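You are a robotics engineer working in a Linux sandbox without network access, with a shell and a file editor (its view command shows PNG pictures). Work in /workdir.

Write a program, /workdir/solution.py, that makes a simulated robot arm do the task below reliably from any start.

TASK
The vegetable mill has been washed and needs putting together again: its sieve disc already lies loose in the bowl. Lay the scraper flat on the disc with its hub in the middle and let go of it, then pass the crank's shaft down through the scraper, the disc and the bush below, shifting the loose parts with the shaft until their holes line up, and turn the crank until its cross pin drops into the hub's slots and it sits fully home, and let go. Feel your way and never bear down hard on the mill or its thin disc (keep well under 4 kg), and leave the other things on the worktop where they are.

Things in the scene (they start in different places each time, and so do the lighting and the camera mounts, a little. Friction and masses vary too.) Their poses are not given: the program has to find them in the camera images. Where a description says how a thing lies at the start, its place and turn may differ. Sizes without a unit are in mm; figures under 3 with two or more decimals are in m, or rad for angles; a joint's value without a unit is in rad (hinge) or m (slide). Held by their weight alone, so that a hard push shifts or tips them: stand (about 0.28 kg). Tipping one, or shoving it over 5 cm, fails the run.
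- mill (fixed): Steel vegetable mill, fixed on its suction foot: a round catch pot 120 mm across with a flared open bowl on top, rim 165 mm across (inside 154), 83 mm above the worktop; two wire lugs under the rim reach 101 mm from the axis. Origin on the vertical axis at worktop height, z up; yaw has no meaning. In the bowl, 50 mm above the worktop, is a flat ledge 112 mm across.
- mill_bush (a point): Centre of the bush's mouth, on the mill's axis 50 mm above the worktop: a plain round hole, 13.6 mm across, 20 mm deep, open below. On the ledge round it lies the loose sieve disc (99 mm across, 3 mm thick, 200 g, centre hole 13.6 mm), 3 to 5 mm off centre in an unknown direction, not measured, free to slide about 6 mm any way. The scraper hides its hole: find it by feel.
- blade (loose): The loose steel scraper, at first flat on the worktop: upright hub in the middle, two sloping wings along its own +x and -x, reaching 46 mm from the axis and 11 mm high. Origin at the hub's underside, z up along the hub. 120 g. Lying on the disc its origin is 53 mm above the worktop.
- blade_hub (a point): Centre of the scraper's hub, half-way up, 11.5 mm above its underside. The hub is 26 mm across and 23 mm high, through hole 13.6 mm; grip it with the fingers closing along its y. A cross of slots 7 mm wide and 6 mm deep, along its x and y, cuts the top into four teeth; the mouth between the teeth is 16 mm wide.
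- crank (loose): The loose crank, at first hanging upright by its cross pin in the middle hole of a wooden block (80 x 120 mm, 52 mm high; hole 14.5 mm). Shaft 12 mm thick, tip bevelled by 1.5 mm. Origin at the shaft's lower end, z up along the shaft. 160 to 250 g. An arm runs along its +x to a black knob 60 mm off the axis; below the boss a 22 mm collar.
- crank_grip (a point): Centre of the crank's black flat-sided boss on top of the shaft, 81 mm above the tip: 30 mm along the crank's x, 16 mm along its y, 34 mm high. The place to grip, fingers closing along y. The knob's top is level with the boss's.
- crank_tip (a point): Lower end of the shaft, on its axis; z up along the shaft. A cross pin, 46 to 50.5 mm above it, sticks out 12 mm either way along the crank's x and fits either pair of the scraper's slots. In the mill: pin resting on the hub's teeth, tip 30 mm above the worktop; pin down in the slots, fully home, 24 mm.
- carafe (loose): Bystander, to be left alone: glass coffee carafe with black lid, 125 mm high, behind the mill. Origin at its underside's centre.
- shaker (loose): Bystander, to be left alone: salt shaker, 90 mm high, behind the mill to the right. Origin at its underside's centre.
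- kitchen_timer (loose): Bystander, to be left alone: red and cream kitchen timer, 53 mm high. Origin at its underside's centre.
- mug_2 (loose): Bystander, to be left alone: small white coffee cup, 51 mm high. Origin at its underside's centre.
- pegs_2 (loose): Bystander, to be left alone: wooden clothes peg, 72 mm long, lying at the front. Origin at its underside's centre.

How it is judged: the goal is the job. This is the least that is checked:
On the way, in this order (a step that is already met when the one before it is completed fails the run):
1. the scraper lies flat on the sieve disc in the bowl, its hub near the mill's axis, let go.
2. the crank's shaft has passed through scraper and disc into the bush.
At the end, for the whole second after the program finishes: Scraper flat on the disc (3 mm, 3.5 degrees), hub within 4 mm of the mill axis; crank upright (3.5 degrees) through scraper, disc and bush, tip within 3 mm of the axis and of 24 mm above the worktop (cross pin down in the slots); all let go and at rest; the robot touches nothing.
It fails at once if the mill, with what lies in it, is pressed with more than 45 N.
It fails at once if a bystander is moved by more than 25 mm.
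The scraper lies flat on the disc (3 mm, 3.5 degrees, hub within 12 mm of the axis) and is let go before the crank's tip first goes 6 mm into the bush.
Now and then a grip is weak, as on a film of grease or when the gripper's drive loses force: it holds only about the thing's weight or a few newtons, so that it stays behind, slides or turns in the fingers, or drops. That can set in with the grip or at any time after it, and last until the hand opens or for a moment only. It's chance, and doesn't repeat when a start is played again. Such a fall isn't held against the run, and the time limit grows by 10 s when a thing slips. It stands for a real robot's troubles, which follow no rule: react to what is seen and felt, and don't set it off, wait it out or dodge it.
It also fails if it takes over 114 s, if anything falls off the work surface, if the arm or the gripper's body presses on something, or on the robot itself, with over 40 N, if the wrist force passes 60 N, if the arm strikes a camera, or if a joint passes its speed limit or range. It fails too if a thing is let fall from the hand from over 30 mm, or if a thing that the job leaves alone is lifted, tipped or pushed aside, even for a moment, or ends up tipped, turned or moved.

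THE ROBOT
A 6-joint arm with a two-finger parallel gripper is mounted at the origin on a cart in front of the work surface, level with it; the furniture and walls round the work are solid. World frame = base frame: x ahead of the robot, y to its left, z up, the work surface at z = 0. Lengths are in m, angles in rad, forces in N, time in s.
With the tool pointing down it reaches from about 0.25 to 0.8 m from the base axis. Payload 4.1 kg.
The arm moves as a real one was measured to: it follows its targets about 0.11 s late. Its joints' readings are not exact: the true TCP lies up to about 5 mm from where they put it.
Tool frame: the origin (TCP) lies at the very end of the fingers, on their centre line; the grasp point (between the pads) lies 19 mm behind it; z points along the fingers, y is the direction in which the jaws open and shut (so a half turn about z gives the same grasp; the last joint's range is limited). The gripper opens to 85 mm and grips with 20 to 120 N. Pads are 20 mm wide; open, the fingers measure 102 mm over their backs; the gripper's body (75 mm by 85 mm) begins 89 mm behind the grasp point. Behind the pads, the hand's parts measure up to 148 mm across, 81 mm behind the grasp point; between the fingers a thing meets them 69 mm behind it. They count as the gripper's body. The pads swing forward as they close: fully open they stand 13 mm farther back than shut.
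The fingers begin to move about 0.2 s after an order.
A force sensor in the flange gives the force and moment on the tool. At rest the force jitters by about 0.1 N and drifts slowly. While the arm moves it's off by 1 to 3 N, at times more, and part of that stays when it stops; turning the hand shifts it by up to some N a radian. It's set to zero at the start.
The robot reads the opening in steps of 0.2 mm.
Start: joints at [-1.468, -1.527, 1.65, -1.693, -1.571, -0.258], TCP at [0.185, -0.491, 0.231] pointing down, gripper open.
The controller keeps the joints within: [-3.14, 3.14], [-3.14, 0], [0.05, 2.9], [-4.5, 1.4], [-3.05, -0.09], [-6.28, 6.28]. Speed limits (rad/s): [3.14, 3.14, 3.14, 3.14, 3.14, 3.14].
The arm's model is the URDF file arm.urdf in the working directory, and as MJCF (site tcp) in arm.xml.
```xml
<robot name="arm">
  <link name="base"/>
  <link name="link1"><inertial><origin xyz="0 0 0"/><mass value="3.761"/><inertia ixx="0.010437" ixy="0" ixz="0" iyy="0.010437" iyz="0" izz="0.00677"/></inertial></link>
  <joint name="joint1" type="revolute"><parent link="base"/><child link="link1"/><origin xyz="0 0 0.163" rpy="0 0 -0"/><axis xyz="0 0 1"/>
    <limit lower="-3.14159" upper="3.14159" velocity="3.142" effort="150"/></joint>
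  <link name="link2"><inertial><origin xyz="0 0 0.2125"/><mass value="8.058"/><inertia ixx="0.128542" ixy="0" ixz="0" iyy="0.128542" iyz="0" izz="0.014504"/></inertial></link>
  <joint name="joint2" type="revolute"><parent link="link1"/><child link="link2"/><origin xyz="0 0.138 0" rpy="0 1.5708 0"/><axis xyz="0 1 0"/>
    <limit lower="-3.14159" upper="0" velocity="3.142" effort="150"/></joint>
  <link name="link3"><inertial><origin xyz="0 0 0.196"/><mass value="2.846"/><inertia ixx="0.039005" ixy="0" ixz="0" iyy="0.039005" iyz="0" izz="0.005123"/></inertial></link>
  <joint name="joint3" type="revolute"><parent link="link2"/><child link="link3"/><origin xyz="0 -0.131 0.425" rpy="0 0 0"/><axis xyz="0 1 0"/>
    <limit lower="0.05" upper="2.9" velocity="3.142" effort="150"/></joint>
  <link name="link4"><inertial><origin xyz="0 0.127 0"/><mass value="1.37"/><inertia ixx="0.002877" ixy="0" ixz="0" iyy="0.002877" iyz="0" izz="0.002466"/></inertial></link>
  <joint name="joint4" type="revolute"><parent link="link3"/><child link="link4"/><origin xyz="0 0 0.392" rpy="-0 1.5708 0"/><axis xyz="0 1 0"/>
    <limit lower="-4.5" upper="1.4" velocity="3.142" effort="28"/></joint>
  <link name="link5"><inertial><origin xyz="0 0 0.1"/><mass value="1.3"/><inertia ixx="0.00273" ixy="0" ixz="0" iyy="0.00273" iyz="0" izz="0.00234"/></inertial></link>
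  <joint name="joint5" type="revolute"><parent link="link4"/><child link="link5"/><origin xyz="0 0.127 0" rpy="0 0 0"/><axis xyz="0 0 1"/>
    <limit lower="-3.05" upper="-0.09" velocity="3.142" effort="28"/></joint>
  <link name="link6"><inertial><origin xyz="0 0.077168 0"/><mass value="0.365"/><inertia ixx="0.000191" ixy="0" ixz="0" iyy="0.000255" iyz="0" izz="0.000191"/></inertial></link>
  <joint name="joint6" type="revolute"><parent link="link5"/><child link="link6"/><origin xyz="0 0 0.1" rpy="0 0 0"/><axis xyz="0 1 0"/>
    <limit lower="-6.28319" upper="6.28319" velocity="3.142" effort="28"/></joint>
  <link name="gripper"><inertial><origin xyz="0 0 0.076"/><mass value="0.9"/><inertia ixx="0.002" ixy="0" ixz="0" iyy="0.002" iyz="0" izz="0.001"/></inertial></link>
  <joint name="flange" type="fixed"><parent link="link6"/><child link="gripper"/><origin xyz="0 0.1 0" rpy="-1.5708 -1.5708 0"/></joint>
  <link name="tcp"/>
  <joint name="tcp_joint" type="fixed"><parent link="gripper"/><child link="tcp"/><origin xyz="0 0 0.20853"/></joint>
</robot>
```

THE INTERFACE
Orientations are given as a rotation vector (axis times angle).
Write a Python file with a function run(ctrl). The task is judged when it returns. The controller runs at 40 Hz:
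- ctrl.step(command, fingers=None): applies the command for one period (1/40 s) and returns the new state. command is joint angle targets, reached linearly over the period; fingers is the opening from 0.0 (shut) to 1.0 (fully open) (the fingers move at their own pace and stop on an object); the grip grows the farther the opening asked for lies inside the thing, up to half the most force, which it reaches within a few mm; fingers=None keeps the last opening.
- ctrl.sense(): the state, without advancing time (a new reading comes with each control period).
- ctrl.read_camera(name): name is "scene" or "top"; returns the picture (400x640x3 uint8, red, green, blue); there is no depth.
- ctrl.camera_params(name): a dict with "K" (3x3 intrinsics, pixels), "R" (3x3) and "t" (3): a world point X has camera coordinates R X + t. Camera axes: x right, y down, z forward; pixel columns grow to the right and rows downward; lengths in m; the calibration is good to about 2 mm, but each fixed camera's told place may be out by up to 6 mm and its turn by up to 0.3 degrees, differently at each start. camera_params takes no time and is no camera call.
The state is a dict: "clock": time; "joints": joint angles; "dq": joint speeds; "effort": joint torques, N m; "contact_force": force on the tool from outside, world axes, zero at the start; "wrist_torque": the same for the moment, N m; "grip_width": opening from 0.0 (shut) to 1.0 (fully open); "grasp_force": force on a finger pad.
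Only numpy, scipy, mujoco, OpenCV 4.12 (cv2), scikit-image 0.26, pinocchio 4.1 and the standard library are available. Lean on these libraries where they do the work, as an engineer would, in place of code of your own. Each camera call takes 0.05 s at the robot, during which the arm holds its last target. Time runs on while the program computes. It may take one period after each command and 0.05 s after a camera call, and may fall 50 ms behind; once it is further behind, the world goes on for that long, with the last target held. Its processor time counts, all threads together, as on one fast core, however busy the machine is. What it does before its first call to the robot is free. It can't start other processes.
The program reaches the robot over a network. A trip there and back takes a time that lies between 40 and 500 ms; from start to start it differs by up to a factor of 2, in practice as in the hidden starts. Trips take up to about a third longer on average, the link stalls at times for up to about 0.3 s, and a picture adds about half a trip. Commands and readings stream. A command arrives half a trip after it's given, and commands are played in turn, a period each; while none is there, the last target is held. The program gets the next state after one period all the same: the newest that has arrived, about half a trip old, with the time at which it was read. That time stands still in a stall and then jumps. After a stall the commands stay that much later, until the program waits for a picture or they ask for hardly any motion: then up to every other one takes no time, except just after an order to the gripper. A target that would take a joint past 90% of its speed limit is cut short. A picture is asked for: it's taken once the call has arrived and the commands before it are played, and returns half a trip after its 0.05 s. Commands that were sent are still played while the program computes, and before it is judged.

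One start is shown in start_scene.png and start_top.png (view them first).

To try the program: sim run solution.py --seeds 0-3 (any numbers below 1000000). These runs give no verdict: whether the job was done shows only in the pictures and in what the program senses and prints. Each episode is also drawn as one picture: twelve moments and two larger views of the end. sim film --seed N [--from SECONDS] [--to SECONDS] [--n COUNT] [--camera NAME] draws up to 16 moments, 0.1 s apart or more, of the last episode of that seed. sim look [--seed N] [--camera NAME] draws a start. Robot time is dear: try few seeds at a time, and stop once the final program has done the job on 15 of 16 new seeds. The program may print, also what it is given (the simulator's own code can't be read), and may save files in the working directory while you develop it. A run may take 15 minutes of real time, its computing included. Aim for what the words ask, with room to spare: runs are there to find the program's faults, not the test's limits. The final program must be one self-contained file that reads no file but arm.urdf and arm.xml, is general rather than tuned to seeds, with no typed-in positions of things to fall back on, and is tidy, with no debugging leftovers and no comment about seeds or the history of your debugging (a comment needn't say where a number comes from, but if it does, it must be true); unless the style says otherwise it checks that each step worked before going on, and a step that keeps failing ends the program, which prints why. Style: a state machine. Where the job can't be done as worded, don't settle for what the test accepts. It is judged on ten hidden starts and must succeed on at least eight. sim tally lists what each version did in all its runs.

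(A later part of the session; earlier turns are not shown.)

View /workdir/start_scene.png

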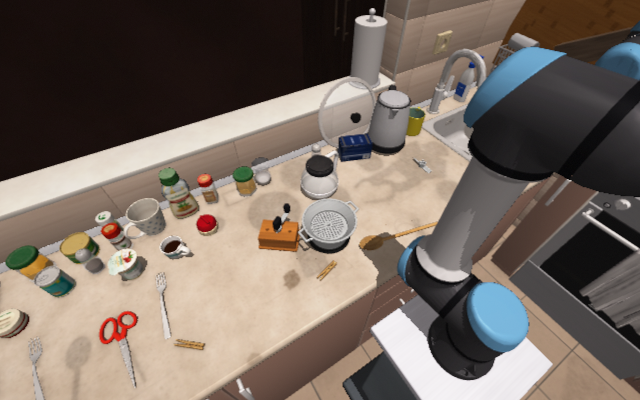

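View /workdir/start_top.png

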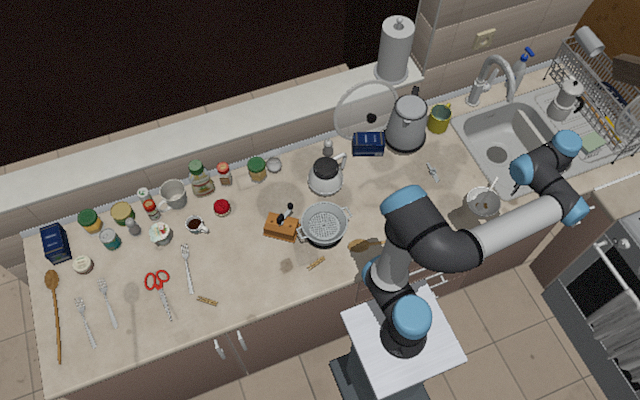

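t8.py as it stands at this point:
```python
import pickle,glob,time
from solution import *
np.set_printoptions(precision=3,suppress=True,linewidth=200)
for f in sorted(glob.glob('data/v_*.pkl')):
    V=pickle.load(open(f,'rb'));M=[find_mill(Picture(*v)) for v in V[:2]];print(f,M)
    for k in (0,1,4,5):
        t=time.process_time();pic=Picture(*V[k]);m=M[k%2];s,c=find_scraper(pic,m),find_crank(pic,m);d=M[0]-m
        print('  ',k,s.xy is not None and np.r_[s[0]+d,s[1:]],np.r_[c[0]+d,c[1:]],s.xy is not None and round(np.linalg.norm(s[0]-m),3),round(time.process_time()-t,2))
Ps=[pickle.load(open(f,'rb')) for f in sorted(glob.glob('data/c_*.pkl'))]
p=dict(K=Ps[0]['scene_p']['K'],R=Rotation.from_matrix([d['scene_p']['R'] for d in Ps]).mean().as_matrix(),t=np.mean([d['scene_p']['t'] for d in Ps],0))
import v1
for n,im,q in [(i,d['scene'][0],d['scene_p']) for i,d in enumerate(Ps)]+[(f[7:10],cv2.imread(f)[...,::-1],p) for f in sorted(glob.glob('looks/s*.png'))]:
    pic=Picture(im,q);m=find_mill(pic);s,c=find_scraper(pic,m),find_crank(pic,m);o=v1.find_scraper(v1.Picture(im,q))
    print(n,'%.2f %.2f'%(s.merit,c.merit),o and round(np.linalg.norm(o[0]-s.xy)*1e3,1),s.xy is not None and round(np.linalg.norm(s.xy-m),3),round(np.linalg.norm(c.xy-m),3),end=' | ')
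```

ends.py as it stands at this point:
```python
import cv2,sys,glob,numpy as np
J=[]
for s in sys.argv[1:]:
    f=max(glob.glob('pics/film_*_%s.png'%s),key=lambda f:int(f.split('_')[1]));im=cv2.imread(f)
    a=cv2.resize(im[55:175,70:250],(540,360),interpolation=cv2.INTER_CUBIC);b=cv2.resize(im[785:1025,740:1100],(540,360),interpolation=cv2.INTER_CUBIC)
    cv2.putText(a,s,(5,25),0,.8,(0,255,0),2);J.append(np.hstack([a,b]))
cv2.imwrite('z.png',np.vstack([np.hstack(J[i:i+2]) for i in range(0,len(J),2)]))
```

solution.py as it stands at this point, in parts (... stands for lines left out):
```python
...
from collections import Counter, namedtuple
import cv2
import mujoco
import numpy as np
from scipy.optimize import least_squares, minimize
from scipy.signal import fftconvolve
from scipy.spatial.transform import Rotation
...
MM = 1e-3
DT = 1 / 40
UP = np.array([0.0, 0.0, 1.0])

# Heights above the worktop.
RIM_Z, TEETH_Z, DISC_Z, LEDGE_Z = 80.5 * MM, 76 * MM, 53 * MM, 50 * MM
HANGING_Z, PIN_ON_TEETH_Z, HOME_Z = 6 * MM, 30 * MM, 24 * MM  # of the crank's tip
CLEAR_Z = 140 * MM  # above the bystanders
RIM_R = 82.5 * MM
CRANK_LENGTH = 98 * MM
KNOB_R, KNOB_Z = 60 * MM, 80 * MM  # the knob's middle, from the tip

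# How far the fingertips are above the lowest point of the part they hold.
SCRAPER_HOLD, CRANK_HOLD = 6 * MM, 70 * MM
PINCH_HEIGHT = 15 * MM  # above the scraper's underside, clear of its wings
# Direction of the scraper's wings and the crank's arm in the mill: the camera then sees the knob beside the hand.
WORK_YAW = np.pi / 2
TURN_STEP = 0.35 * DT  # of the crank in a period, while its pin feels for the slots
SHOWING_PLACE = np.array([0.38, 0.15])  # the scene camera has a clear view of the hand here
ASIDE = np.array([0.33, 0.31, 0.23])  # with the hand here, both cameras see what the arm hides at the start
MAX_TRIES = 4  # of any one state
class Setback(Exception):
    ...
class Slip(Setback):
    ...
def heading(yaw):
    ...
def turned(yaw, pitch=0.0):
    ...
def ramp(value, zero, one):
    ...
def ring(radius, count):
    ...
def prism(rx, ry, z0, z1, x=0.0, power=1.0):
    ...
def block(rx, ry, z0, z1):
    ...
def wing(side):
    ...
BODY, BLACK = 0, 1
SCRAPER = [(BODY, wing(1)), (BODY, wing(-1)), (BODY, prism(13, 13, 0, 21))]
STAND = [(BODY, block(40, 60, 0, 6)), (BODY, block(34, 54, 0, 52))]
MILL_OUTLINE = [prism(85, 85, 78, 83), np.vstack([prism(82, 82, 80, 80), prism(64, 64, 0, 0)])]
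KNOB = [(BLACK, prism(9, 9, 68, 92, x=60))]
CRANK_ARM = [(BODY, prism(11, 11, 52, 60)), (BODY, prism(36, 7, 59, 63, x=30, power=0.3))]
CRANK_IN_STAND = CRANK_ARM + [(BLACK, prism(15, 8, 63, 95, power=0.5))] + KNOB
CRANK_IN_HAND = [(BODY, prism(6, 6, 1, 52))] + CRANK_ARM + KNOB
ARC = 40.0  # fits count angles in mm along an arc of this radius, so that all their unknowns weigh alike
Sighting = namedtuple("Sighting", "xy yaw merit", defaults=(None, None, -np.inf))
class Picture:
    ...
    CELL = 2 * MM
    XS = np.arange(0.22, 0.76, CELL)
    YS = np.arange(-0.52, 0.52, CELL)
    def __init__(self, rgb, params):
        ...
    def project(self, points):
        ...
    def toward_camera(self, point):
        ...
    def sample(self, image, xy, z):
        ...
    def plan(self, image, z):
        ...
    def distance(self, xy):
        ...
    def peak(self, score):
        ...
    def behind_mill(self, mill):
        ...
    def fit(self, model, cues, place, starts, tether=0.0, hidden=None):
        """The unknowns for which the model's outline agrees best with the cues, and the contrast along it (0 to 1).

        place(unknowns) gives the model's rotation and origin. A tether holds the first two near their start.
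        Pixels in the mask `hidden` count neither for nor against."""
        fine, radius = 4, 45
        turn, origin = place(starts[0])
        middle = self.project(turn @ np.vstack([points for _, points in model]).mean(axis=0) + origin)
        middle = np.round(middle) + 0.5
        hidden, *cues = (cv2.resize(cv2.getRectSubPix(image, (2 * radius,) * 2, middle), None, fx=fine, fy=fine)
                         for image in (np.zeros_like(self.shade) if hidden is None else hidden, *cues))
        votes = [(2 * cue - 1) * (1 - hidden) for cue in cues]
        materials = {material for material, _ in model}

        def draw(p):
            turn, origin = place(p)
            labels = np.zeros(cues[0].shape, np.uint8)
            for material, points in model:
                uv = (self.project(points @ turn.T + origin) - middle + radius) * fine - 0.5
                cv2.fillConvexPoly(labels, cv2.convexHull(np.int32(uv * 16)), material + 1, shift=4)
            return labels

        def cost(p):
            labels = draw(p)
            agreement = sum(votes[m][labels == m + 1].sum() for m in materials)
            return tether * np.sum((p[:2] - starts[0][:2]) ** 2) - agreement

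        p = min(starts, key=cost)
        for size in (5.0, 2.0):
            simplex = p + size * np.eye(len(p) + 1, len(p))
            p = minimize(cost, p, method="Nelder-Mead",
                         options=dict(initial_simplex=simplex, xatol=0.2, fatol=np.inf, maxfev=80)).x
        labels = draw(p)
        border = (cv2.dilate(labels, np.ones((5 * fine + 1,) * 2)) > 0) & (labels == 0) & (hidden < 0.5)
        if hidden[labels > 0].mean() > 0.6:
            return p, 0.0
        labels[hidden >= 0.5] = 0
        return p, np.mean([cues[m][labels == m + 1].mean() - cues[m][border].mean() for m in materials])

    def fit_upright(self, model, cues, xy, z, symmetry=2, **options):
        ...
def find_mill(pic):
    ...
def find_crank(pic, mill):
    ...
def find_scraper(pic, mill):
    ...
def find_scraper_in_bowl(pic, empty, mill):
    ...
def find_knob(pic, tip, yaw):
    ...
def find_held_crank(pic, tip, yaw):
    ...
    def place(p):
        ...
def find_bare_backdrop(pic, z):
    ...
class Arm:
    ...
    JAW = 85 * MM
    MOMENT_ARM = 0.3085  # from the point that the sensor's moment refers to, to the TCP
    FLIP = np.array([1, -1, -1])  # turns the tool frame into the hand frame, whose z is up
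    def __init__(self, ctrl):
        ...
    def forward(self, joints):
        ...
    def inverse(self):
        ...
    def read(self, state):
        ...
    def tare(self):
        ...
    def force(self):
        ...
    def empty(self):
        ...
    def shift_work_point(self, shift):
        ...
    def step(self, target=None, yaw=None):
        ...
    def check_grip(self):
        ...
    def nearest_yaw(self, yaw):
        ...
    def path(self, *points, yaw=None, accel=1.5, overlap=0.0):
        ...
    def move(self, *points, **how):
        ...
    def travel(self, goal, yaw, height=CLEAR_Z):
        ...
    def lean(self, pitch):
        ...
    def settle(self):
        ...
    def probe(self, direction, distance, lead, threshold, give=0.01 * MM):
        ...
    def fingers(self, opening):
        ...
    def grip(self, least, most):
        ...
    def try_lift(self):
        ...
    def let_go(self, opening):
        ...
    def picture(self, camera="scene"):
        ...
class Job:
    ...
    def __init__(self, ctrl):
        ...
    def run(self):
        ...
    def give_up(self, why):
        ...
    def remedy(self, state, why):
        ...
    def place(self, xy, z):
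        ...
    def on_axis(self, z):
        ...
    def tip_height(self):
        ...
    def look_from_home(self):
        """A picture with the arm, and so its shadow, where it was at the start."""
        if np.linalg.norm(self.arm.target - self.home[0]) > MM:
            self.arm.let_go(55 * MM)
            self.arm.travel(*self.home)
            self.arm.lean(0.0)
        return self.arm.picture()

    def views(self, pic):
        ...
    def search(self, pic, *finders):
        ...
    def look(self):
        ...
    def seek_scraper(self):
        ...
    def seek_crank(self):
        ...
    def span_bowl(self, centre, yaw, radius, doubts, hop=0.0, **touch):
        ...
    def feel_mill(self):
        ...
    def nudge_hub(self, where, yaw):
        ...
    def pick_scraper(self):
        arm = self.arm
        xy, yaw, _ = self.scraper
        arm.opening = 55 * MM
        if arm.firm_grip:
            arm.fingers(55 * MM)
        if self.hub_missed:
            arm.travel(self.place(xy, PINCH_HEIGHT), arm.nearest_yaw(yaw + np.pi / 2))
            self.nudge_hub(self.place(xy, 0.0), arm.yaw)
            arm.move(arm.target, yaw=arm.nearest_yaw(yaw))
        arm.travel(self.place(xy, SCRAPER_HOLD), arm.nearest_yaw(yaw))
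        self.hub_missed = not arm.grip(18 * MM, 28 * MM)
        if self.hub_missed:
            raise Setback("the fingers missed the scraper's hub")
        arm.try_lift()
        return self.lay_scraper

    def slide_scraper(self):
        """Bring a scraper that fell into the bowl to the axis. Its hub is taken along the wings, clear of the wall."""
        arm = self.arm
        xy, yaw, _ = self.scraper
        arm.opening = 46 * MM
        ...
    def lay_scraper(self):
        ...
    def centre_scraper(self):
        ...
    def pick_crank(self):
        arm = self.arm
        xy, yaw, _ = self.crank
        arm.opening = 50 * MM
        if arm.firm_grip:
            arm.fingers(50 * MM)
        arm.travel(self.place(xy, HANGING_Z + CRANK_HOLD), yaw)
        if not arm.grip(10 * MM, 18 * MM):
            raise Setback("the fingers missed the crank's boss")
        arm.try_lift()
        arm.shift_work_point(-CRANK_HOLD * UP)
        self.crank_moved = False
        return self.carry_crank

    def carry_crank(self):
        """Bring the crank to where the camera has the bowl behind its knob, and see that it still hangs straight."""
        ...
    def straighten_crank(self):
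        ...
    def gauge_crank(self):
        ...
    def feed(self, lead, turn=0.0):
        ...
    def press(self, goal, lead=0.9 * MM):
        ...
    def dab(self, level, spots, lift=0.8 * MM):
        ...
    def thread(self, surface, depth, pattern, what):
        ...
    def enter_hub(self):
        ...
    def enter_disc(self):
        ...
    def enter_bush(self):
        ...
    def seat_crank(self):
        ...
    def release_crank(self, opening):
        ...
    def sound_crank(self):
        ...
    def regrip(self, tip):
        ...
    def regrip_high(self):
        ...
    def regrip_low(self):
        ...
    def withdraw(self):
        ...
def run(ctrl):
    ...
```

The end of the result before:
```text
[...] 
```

```bash
cd /workdir; python - <<'E'
s=open('solution.py').read()
def rep(a,b):
    global s
    assert s.count(a)==1,(a,s.count(a))
    s=s.replace(a,b)
rep("""        if hidden[labels > 0].mean() > 0.6:
            return p, 0.0
""","""        unseen = hidden[labels > 0].mean()
        if unseen > 0.6:
            return p, 0.0
""")
rep("        return p, np.mean([cues[m][labels == m + 1].mean() - cues[m][border].mean() for m in materials])\n","        contrast = np.mean([cues[m][labels == m + 1].mean() - cues[m][border].mean() for m in materials])\n        return p, contrast * (1 - unseen / 4)\n")
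rep("""        if np.linalg.norm(self.arm.target - self.home[0]) > MM:
            self.arm.let_go(55 * MM)
""","""        if self.arm.firm_grip:
            self.arm.let_go(55 * MM)
        if np.linalg.norm(self.arm.target - self.home[0]) > MM:
""")
open('solution.py','w').write(s)
E
awk 'length>120' solution.py; python t8.py | grep -A4 -E "254210|276455|290817" | cut -c1-100; for s in 217 224 229 207; do sim run solution.py --seeds $s | grep -vE "  (look|centre_scraper|enter_bush|enter_hub|withdraw|gauge_crank|sound_crank|enter_disc)$"; done; python ends.py 217 224 229 207
```

View /workdir/z.png

```text
data/v_254210.pkl [array([ 0.468, -0.035]), array([ 0.47, -0.05])]
   0 [ 0.547 -0.171 -0.997  0.299] [0.505 0.273 0.823 1.432] 0.157 0.32
   1 [ 0.55  -0.177 -0.958  1.617] [0.504 0.272 0.852 1.299] 0.164 0.33
   4 [ 0.547 -0.171 -1.003  0.197] [ 0.527  0.282  0.389 -0.486] 0.157 0.35
   5 [ 0.55  -0.177 -0.961  1.668] [ 0.523  0.296  2.851 -1.056] 0.164 0.31
--
data/v_276455.pkl [array([ 0.494, -0.069]), array([ 0.497, -0.065])]
   0 [ 0.719  0.05  -2.084 -1.545] [0.519 0.349 0.86  1.466] 0.254 0.33
   1 [ 0.612 -0.143 -2.835  0.843] [0.519 0.348 0.878 1.33 ] 0.139 0.35
   4 [ 0.347 -0.451 -3.247 -0.616] [0.518 0.349 0.86  1.205] 0.409 0.29
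   5 [ 0.613 -0.143 -2.834  0.702] [ 0.521  0.363 -1.824 -0.571] 0.139 0.29
data/v_290817.pkl [array([ 0.496, -0.087]), array([ 0.483, -0.076])]
   0 [ 0.561  0.384 -0.412  2.294] [ 0.563 -0.195 -0.667 -1.333] 0.475 0.33
   1 [ 0.56   0.38  -0.414  1.738] [ 0.584 -0.204  0.058  0.991] 0.472 0.36
   4 [ 0.561  0.384 -0.404  2.315] [ 0.564 -0.196 -0.666 -1.333] 0.475 0.31
   5 [ 0.56   0.38  -0.405  1.727] [ 0.584 -0.204  0.07   0.968] 0.472 0.31
seed 217: ran (86.35 s, 0.47 s of it while the program computed)
  peaks (forces smoothed over 0.04 s; joint_speed as a share of its limit): {'wrist_N': 18.36, 'joint_speed': 0.72}
  printed:
       5.5 s  feel_mill
      26.6 s  pick_scraper
      30.3 s  lay_scraper
      39.6 s  pick_crank
      43.4 s  carry_crank
      69.5 s  seat_crank
              the crank's tip is 24.0 mm above the worktop
    The mill is together.
seed 217 drawn, picture: /workdir/pics/film_55_217.png
1 run
seed 224: ran (72.8 s, 0.17 s of it while the program computed)
  peaks (forces smoothed over 0.04 s; joint_speed as a share of its limit): {'wrist_N': 17.57, 'joint_speed': 0.71}
  printed:
       0.4 s  feel_mill
      17.1 s  pick_scraper
      20.3 s  lay_scraper
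      28.8 s  pick_crank
      32.3 s  carry_crank
      59.0 s  seat_crank
              the crank's tip is 23.9 mm above the worktop
    The mill is together.
seed 224 drawn, picture: /workdir/pics/film_56_224.png
1 run
seed 229: ran (84.73 s, 0.55 s of it while the program computed)
  peaks (forces smoothed over 0.04 s; joint_speed as a share of its limit): {'wrist_N': 16.64, 'joint_speed': 0.7}
  printed:
       5.5 s  feel_mill
      21.6 s  pick_scraper
      25.5 s  lay_scraper
      35.0 s  pick_crank
      38.2 s  carry_crank
      68.1 s  seat_crank
              the crank's tip is 23.9 mm above the worktop
    The mill is together.
seed 229 drawn, picture: /workdir/pics/film_57_229.png
1 run
seed 207: ran (76.22 s, 0.19 s of it while the program computed)
  peaks (forces smoothed over 0.04 s; joint_speed as a share of its limit): {'wrist_N': 18.53, 'joint_speed': 0.68}
  printed:
       0.5 s  feel_mill
      18.2 s  pick_scraper
      22.2 s  lay_scraper
      30.9 s  pick_crank
      34.5 s  carry_crank
      59.4 s  seat_crank
              the crank's tip is 24.0 mm above the worktop
    The mill is together.
seed 207 drawn, picture: /workdir/pics/film_58_207.png
1 run
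```

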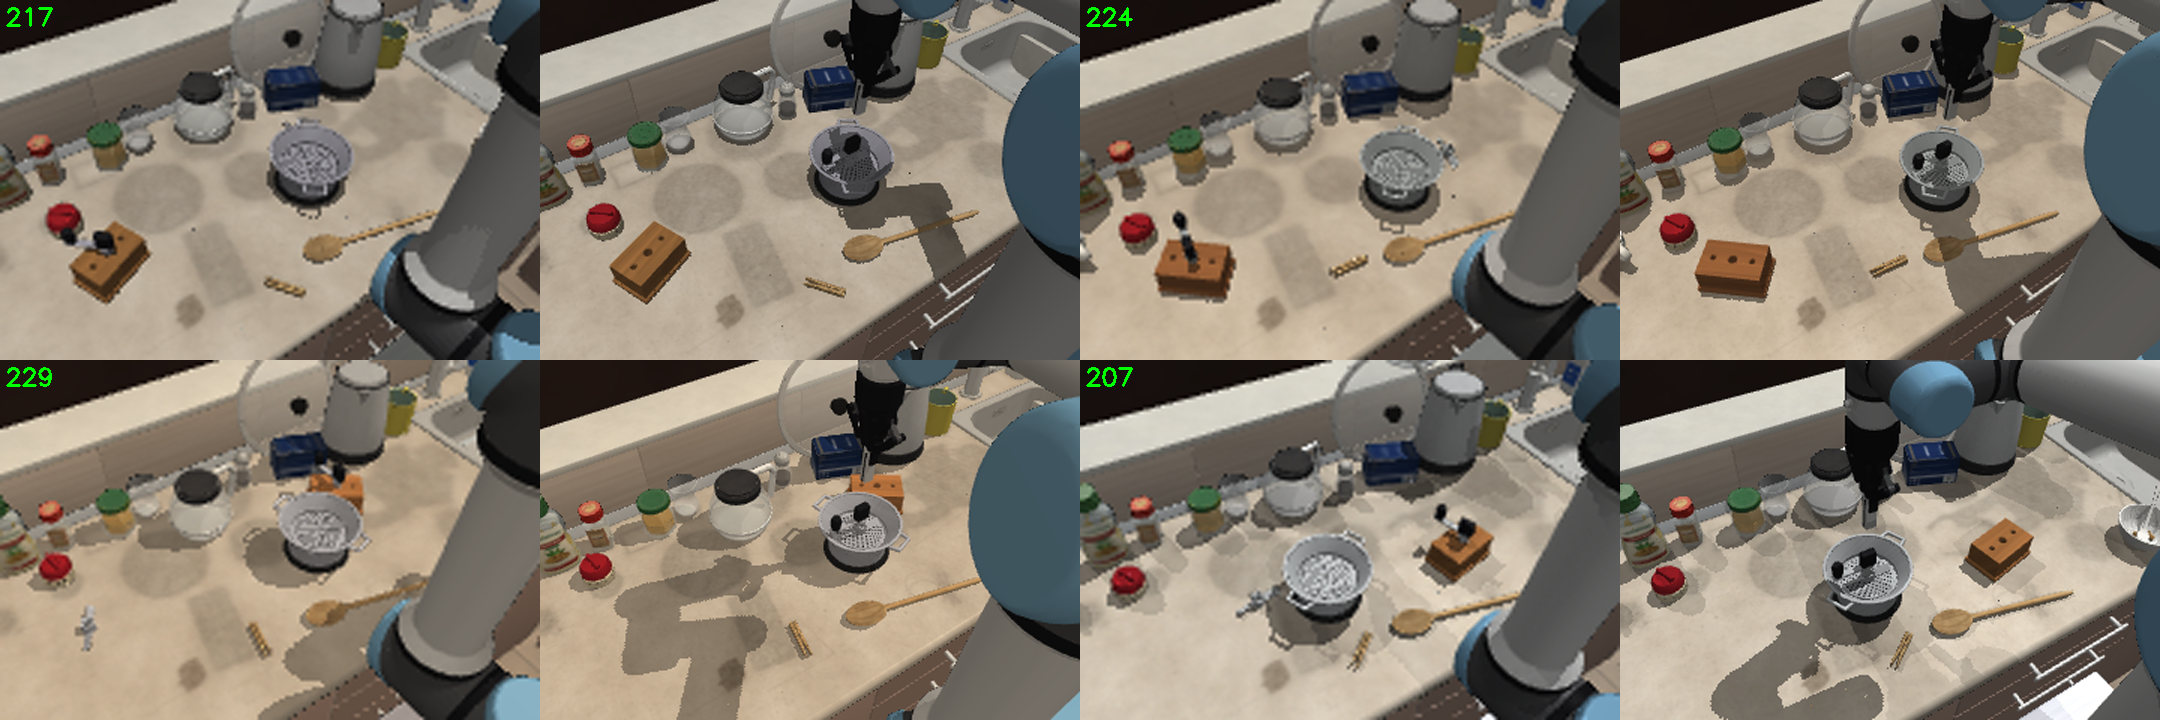

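```bash
cd /workdir; python - <<'E'
s=open('solution.py').read()
a="""        arm.try_lift()
        return self.lay_scraper
"""
assert s.count(a)==1
s=s.replace(a,"""        arm.try_lift()
        away = np.r_[xy - self.mill, 0]
        overhang = LUG_R + WING_R + 5 * MM - np.linalg.norm(away)
        if overhang > 0:  # a wing could catch under the rim or a lug on the way up
            raised = self.place(xy, 55 * MM + SCRAPER_HOLD)
            arm.move(raised, raised + overhang * away / np.linalg.norm(away))
        return self.lay_scraper
""")
s=s.replace("RIM_R = 82.5 * MM\n","RIM_R, LUG_R, WING_R = 82.5 * MM, 101 * MM, 46 * MM\n")
open('solution.py','w').write(s)
E
sed -n '1,/^class Arm/p' solution.py; F='  (look|centre_scraper|enter_bush|enter_hub|withdraw|gauge_crank|sound_crank|enter_disc|lay_scraper|carry_crank|seat_crank)$|printed|drawn'; sim run solution.py --seeds 300-303 | grep -vE "$F"
```

```text
"""Put the vegetable mill together: the scraper onto the disc, then the crank through scraper, disc and bush.

The camera gives rough places. Touching the bowl gives the mill's axis in the arm's own readings, which also
corrects the places of the other parts. The holes are found by feel. The link is slow and the arm is stiff, so
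in a guarded move the target leads the last reading by a short way only: that bounds the force at any delay.
"""
from collections import Counter, namedtuple

import cv2
import mujoco
import numpy as np
from scipy.optimize import least_squares, minimize
from scipy.signal import fftconvolve
from scipy.spatial.transform import Rotation

cv2.setNumThreads(1)

MM = 1e-3
DT = 1 / 40
UP = np.array([0.0, 0.0, 1.0])

# Heights above the worktop.
RIM_Z, TEETH_Z, DISC_Z, LEDGE_Z = 80.5 * MM, 76 * MM, 53 * MM, 50 * MM
HANGING_Z, PIN_ON_TEETH_Z, HOME_Z = 6 * MM, 30 * MM, 24 * MM  # of the crank's tip
CLEAR_Z = 140 * MM  # above the bystanders
RIM_R, LUG_R, WING_R = 82.5 * MM, 101 * MM, 46 * MM
CRANK_LENGTH = 98 * MM
KNOB_R, KNOB_Z = 60 * MM, 80 * MM  # the knob's middle, from the tip

# How far the fingertips are above the lowest point of the part they hold.
SCRAPER_HOLD, CRANK_HOLD = 6 * MM, 70 * MM
PINCH_HEIGHT = 15 * MM  # above the scraper's underside, clear of its wings
# Direction of the scraper's wings and the crank's arm in the mill: the camera then sees the knob beside the hand.
WORK_YAW = np.pi / 2
TURN_STEP = 0.35 * DT  # of the crank in a period, while its pin feels for the slots
SHOWING_PLACE = np.array([0.38, 0.15])  # the scene camera has a clear view of the hand here
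ASIDE = np.array([0.33, 0.31, 0.23])  # with the hand here, both cameras see what the arm hides at the start
MAX_TRIES = 4  # of any one state


class Setback(Exception):
    """A step did not work."""


class Slip(Setback):
    """The part has moved in the fingers or is gone."""


def heading(yaw):
    return np.array([np.cos(yaw), np.sin(yaw), 0.0])


def turned(yaw, pitch=0.0):
    return Rotation.from_euler("ZY", [yaw, pitch]).as_matrix()


def ramp(value, zero, one):
    return np.clip((value - zero) / (one - zero), 0, 1)


def ring(radius, count):
    return [radius * heading(2 * np.pi * i / count) for i in range(count)]


# ---------------------------------------------------------------------------------------------- vision

def prism(rx, ry, z0, z1, x=0.0, power=1.0):
    """Corners of an upright round prism with sizes in mm; a power under 1 squares it off."""
    a = np.linspace(0, 2 * np.pi, 16, endpoint=False)
    c, s = (np.sign(v) * np.abs(v) ** power for v in (np.cos(a), np.sin(a)))
    return MM * np.vstack([np.c_[x + rx * c, ry * s, np.full(16, z)] for z in (z0, z1)])


def block(rx, ry, z0, z1):
    return MM * np.array([[x, y, z] for x in (-rx, rx) for y in (-ry, ry) for z in (z0, z1)])


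def wing(side):
    section = (-8, 0), (-8, 1.5), (8, 9.5), (8, 11)
    return MM * np.array([[side * x, side * y, z] for x in (10, 46) for y, z in section])


# A model is a list of convex pieces, back to front, each with the index of the cue that shows its material.
BODY, BLACK = 0, 1
SCRAPER = [(BODY, wing(1)), (BODY, wing(-1)), (BODY, prism(13, 13, 0, 21))]
STAND = [(BODY, block(40, 60, 0, 6)), (BODY, block(34, 54, 0, 52))]
MILL_OUTLINE = [prism(85, 85, 78, 83), np.vstack([prism(82, 82, 80, 80), prism(64, 64, 0, 0)])]
KNOB = [(BLACK, prism(9, 9, 68, 92, x=60))]
CRANK_ARM = [(BODY, prism(11, 11, 52, 60)), (BODY, prism(36, 7, 59, 63, x=30, power=0.3))]
CRANK_IN_STAND = CRANK_ARM + [(BLACK, prism(15, 8, 63, 95, power=0.5))] + KNOB
CRANK_IN_HAND = [(BODY, prism(6, 6, 1, 52))] + CRANK_ARM + KNOB
ARC = 40.0  # fits count angles in mm along an arc of this radius, so that all their unknowns weigh alike


# A part's place and yaw. The merit is below 0 for no match, and 1 or more for a match that needs no second look.
Sighting = namedtuple("Sighting", "xy yaw merit", defaults=(None, None, -np.inf))


class Picture:
    """A calibrated picture with its colour cues. Hue is used wherever it can be, because shadows keep it."""
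    CELL = 2 * MM
    XS = np.arange(0.22, 0.76, CELL)
    YS = np.arange(-0.52, 0.52, CELL)

    def __init__(self, rgb, params):
        self.camera = np.asarray(params["K"]) @ np.c_[params["R"], params["t"]]
        red, green, blue = cv2.split(rgb.astype(np.float32) + 8)
        hue, grey = np.log(blue / red), rgb.astype(np.float32).mean(axis=2)
        self.blueness = hue - np.median(self.plan(hue, 0.0))  # both relative to the worktop
        self.brightness = grey / np.median(self.plan(grey, 0.0))
        self.shade = np.log(grey + 20)
        dark = ramp(self.brightness - np.percentile(self.brightness[::4, ::4], 3), 0.32, 0.12)
        self.black = dark * ramp(self.blueness, -0.4, -0.1) * ramp(self.blueness, 0.7, 0.45)
        self.steel = ramp(self.blueness, 0.0, 0.2) * ramp(self.brightness, 0.15, 0.35)
        self.wood = ramp(self.blueness, -0.2, -0.6) * ramp(green / red, 0.35, 0.42) * ramp(green / red, 0.85, 0.75)
        self.clutter = np.maximum(ramp(np.abs(self.blueness), 0.08, 0.2), ramp(self.brightness, 0.35, 0.2))

    def project(self, points):
        h = points @ self.camera[:, :3].T + self.camera[:, 3]
        return h[..., :2] / h[..., 2:]

    def toward_camera(self, point):
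        """The line of sight from a point to the camera, scaled to rise by one."""
        ray = -np.linalg.solve(self.camera[:, :3], self.camera[:, 3]) - point
        return ray / ray[2]

    def sample(self, image, xy, z):
        """The image's values on a grid of points at height z."""
        uv = self.project(np.dstack([xy, np.full(xy.shape[:2], z)])).astype(np.float32)
        return cv2.remap(image, uv, None, cv2.INTER_LINEAR, borderMode=cv2.BORDER_REPLICATE)

    def plan(self, image, z):
        """The image laid onto the level plane at height z; rows run along x, columns along y."""
        cells = np.array([[0, self.CELL, self.XS[0]], [self.CELL, 0, self.YS[0]], [0, 0, z], [0, 0, 1]])
        return cv2.warpPerspective(image, self.camera @ cells, (len(self.YS), len(self.XS)),
                                   flags=cv2.INTER_LINEAR | cv2.WARP_INVERSE_MAP, borderMode=cv2.BORDER_REPLICATE)

    def distance(self, xy):
        """A plan of the distance from a place."""
        return np.hypot(self.XS[:, None] - xy[0], self.YS - xy[1])

    def peak(self, score):
        i, j = np.unravel_index(score.argmax(), score.shape)
        return np.array([self.XS[i], self.YS[j]])

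    def behind_mill(self, mill):
        """A mask of the pixels that the mill covers."""
        mask = np.zeros_like(self.shade)
        for points in MILL_OUTLINE:
            cv2.fillConvexPoly(mask, cv2.convexHull(np.int32(np.round(self.project(points + np.r_[mill, 0])))), 1)
        return mask

    def fit(self, model, cues, place, starts, tether=0.0, hidden=None):
        """The unknowns for which the model's outline agrees best with the cues, and the contrast along it (0 to 1).

        place(unknowns) gives the model's rotation and origin. A tether holds the first two near their start.
        Pixels in the mask `hidden` count neither for nor against."""
        fine, radius = 4, 45
        turn, origin = place(starts[0])
        middle = self.project(turn @ np.vstack([points for _, points in model]).mean(axis=0) + origin)
        middle = np.round(middle) + 0.5
        hidden, *cues = (cv2.resize(cv2.getRectSubPix(image, (2 * radius,) * 2, middle), None, fx=fine, fy=fine)
                         for image in (np.zeros_like(self.shade) if hidden is None else hidden, *cues))
        votes = [(2 * cue - 1) * (1 - hidden) for cue in cues]
        materials = {material for material, _ in model}

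        def draw(p):
            turn, origin = place(p)
            labels = np.zeros(cues[0].shape, np.uint8)
            for material, points in model:
                uv = (self.project(points @ turn.T + origin) - middle + radius) * fine - 0.5
                cv2.fillConvexPoly(labels, cv2.convexHull(np.int32(uv * 16)), material + 1, shift=4)
            return labels

        def cost(p):
            labels = draw(p)
            agreement = sum(votes[m][labels == m + 1].sum() for m in materials)
            return tether * np.sum((p[:2] - starts[0][:2]) ** 2) - agreement

        p = min(starts, key=cost)
        for size in (5.0, 2.0):
            simplex = p + size * np.eye(len(p) + 1, len(p))
            p = minimize(cost, p, method="Nelder-Mead",
                         options=dict(initial_simplex=simplex, xatol=0.2, fatol=np.inf, maxfev=80)).x
        labels = draw(p)
        border = (cv2.dilate(labels, np.ones((5 * fine + 1,) * 2)) > 0) & (labels == 0) & (hidden < 0.5)
        unseen = hidden[labels > 0].mean()
        if unseen > 0.6:
            return p, 0.0
        labels[hidden >= 0.5] = 0
        contrast = np.mean([cues[m][labels == m + 1].mean() - cues[m][border].mean() for m in materials])
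        return p, contrast * (1 - unseen / 4)

    def fit_upright(self, model, cues, xy, z, symmetry=2, **options):
        """Place, yaw and contrast of a part that stands near xy with its origin at height z."""
        starts = [np.r_[xy / MM, ARC * yaw] for yaw in np.radians(np.arange(-180, 180, 10)[:36 // symmetry])]
        p, contrast = self.fit(model, cues, lambda p: (turned(p[2] / ARC), np.r_[p[:2] * MM, z]), starts, **options)
        return p[:2] * MM, p[2] / ARC, contrast


def find_mill(pic):
    """The mill's axis: a ring of the rim's size with the speckle of the sieve inside it."""
    colour = np.dstack([pic.shade, 2 * pic.blueness])
    flat = pic.plan(colour, RIM_Z)
    edges = (((cv2.Sobel(flat, -1, 0, 1) + 1j * cv2.Sobel(flat, -1, 1, 0)) / 8) ** 2).sum(axis=2)
    edges /= np.abs(edges) + 0.02 ** 2
    u = np.arange(-45, 46) * pic.CELL
    offset = u[:, None] + 1j * u
    band = np.exp(-((np.abs(offset) - RIM_R + MM) / (3 * MM)) ** 2)
    score = fftconvolve(edges, band / band.sum() * np.exp(-2j * np.angle(offset)), "same").real
    speckle = np.minimum(np.abs(pic.shade - cv2.medianBlur(pic.shade, 3)), 0.06)
    score *= ramp(cv2.blur(pic.plan(speckle, DISC_Z), (31, 31)), 0.005, 0.015)
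    if score.max() < 0.5:
        return None
    centre = pic.peak(score)
    rays = np.array(ring(1.0, 120))[:, None, :2] * (RIM_R + np.arange(-5, 7.1, 0.25) * MM)[:, None]
    for _ in range(2):
        profiles = cv2.GaussianBlur(pic.sample(colour, centre + rays, RIM_Z), (0, 0), 4, sigmaY=0.7)
        steepest = np.linalg.norm(np.gradient(profiles, axis=1), axis=2).argmax(axis=1)
        rim = (centre + rays[np.arange(len(rays)), steepest]) / MM
        circle = least_squares(lambda p: np.linalg.norm(rim - p[:2], axis=1) - p[2], np.r_[centre, RIM_R] / MM,
                               loss="cauchy")
        centre = circle.x[:2] * MM
    return centre


def find_crank(pic, mill):
    """The crank in its stand: black boss and knob joined by a steel arm, over orange wood."""
    xy = pic.peak(cv2.GaussianBlur(pic.plan(pic.wood, 35 * MM), (0, 0), 14))
    for _ in range(2):
        xy, _, stand = pic.fit_upright(STAND, [pic.wood], xy, 0.0, hidden=pic.behind_mill(mill))
    cues = [pic.steel * (1 - pic.black), pic.black]
    xy, yaw, crank = pic.fit_upright(CRANK_IN_STAND, cues, xy, HANGING_Z, symmetry=1, tether=4.0)
    return Sighting(xy, yaw, min((crank - 0.3) / 0.2, (stand - 0.4) / 0.3))


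def find_scraper(pic, mill):
    """The scraper on the worktop: a bluish bar with bare worktop all round it."""
    hidden = pic.behind_mill(mill)
    blueness = pic.blueness * (1 - hidden)
    backdrop = cv2.medianBlur(np.clip(128 + 200 * blueness, 0, 255).astype(np.uint8), 35)
    tint = blueness - (backdrop.astype(np.float32) - 127.5) / 200
    paint = cv2.dilate(ramp(blueness, 0.5, 0.7), np.ones((5, 5)))  # too blue for steel, with its blurred edge
    tint *= (1 - paint) * ramp(pic.brightness, 0.2, 0.35) * (1 - pic.black)
    steel, clutter = (pic.plan(cv2.GaussianBlur(cue, (3, 3), 0.5), 8 * MM)[::2, ::2]
                      for cue in (np.maximum(ramp(tint, 0.03, 0.13), 0.3 * hidden), pic.clutter * (1 - hidden)))
    x, y = np.mgrid[-68:69:4, -68:69:4]
    scores = []
    for yaw in np.radians(np.arange(0, 180, 15)):
        along, across = np.abs(x * np.cos(yaw) + y * np.sin(yaw)), np.abs(y * np.cos(yaw) - x * np.sin(yaw))
        inside = (along < 44) & (across < 7)
        around = (along < 64) & (across < 36) & ((along > 54) | (across > 20))
        scores.append(fftconvolve(steel, inside / inside.sum(), "same")
                      - fftconvolve(clutter, 1.5 * around / around.sum(), "same"))
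    score = cv2.resize(np.max(scores, axis=0), None, fx=2, fy=2)
    # The crank's arm, the robot's shoulder and the mill's lugs look like such a bar too.
    score[cv2.blur(pic.plan(pic.wood, 8 * MM), (45, 45)) > 0.2] = 0
    score[(pic.distance([0, 0]) < 0.29) | (pic.distance(mill) < RIM_R)] = 0
    best = Sighting()
    for _ in range(4):
        xy, likeness = pic.peak(score), score.max()
        if likeness < 0.4:
            break
        score[pic.distance(xy) < 40 * MM] = 0
        full = np.percentile(pic.sample(tint, xy + np.dstack([x, y]) * MM, 8 * MM), 96)
        xy, yaw, contrast = pic.fit_upright(SCRAPER, [ramp(tint, 0.0, max(float(full), 0.05))], xy, 0.0, hidden=hidden)
        best = max(best, Sighting(xy, yaw, (contrast + likeness / 2 - 0.85) / 0.15), key=lambda s: s.merit)
    return best


def find_scraper_in_bowl(pic, empty, mill):
    """The scraper on the disc, from what has changed since the bowl was empty."""
    change = ramp(cv2.GaussianBlur(np.abs(pic.shade - empty.shade), (0, 0), 0.7), 0.02, 0.1)
    xy = pic.peak((pic.distance(mill) < 40 * MM) * cv2.GaussianBlur(pic.plan(change, DISC_Z + 8 * MM), (0, 0), 8))
    xy, yaw, contrast = pic.fit_upright(SCRAPER, [change], xy, DISC_Z, tether=2.0)
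    return Sighting(xy, yaw, (contrast - 0.3) / 0.3) if np.linalg.norm(xy - mill) < 45 * MM else Sighting()


def find_knob(pic, tip, yaw):
    """How far the held crank's knob is from its due place, along the crank's arm and upward; None if not seen."""
    p, contrast = pic.fit(KNOB, [pic.steel, pic.black],
                          lambda p: (turned(yaw), tip + (p[0] * heading(yaw) + p[1] * UP) * MM), [np.zeros(2)])
    return p * MM if contrast > 0.35 else None


def find_held_crank(pic, tip, yaw):
    """Shift of the tip from its due place, and pitch, of a crank that has slid or swung between the pads."""
    pads = (CRANK_HOLD + 14 * MM) * UP

    def place(p):
        turn = turned(yaw, p[2] / ARC)
        return turn, tip + pads - turn @ pads + (p[0] * heading(yaw) + p[1] * UP) * MM

    starts = [np.array([0.0, dz, ARC * pitch]) for dz in (0, -7, -14, -21) for pitch in np.arange(-0.4, 0.9, 0.06)]
    p, contrast = pic.fit(CRANK_IN_HAND, [pic.steel * (1 - pic.black), pic.black], place, starts)
    return (place(p)[1] - tip, p[2] / ARC) if contrast > 0.35 else None


def find_bare_backdrop(pic, z):
    """A place near the showing place where a crank held at height z is seen against bare worktop."""
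    clutter = pic.plan(cv2.blur(pic.clutter, (45, 45)), z + 40 * MM)
    return pic.peak(-clutter - 0.3 * pic.distance(SHOWING_PLACE))


# ------------------------------------------------------------------------------------------------- arm

class Arm:
seed 300: ran (81.33 s, 0.75 s of it while the program computed)
  peaks (forces smoothed over 0.04 s; joint_speed as a share of its limit): {'wrist_N': 17.16, 'joint_speed': 0.73}
       5.2 s  feel_mill
      21.7 s  pick_scraper
      33.9 s  pick_crank
              the crank's tip is 24.0 mm above the worktop
    The mill is together.
seed 301: ran (71.68 s, 0.56 s of it while the program computed)
  peaks (forces smoothed over 0.04 s; joint_speed as a share of its limit): {'wrist_N': 19.03, 'joint_speed': 0.7}
       1.1 s  feel_mill
      17.4 s  pick_scraper
      29.0 s  pick_crank
              the crank's tip is 24.0 mm above the worktop
    The mill is together.
seed 302: ran (70.68 s, 0.37 s of it while the program computed)
  peaks (forces smoothed over 0.04 s; joint_speed as a share of its limit): {'wrist_N': 16.29, 'joint_speed': 0.66}
       0.4 s  feel_mill
      18.0 s  pick_scraper
      29.9 s  pick_crank
              the crank's tip is 23.9 mm above the worktop
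    The mill is together.
seed 303: ran (90.34 s, 0.6 s of it while the program computed)
  peaks (forces smoothed over 0.04 s; joint_speed as a share of its limit): {'wrist_N': 18.09, 'joint_speed': 0.71}
       5.7 s  feel_mill
      23.6 s  pick_scraper
      37.0 s  pick_crank
              the crank's tip is 23.9 mm above the worktop
    The mill is together.
4 run
```

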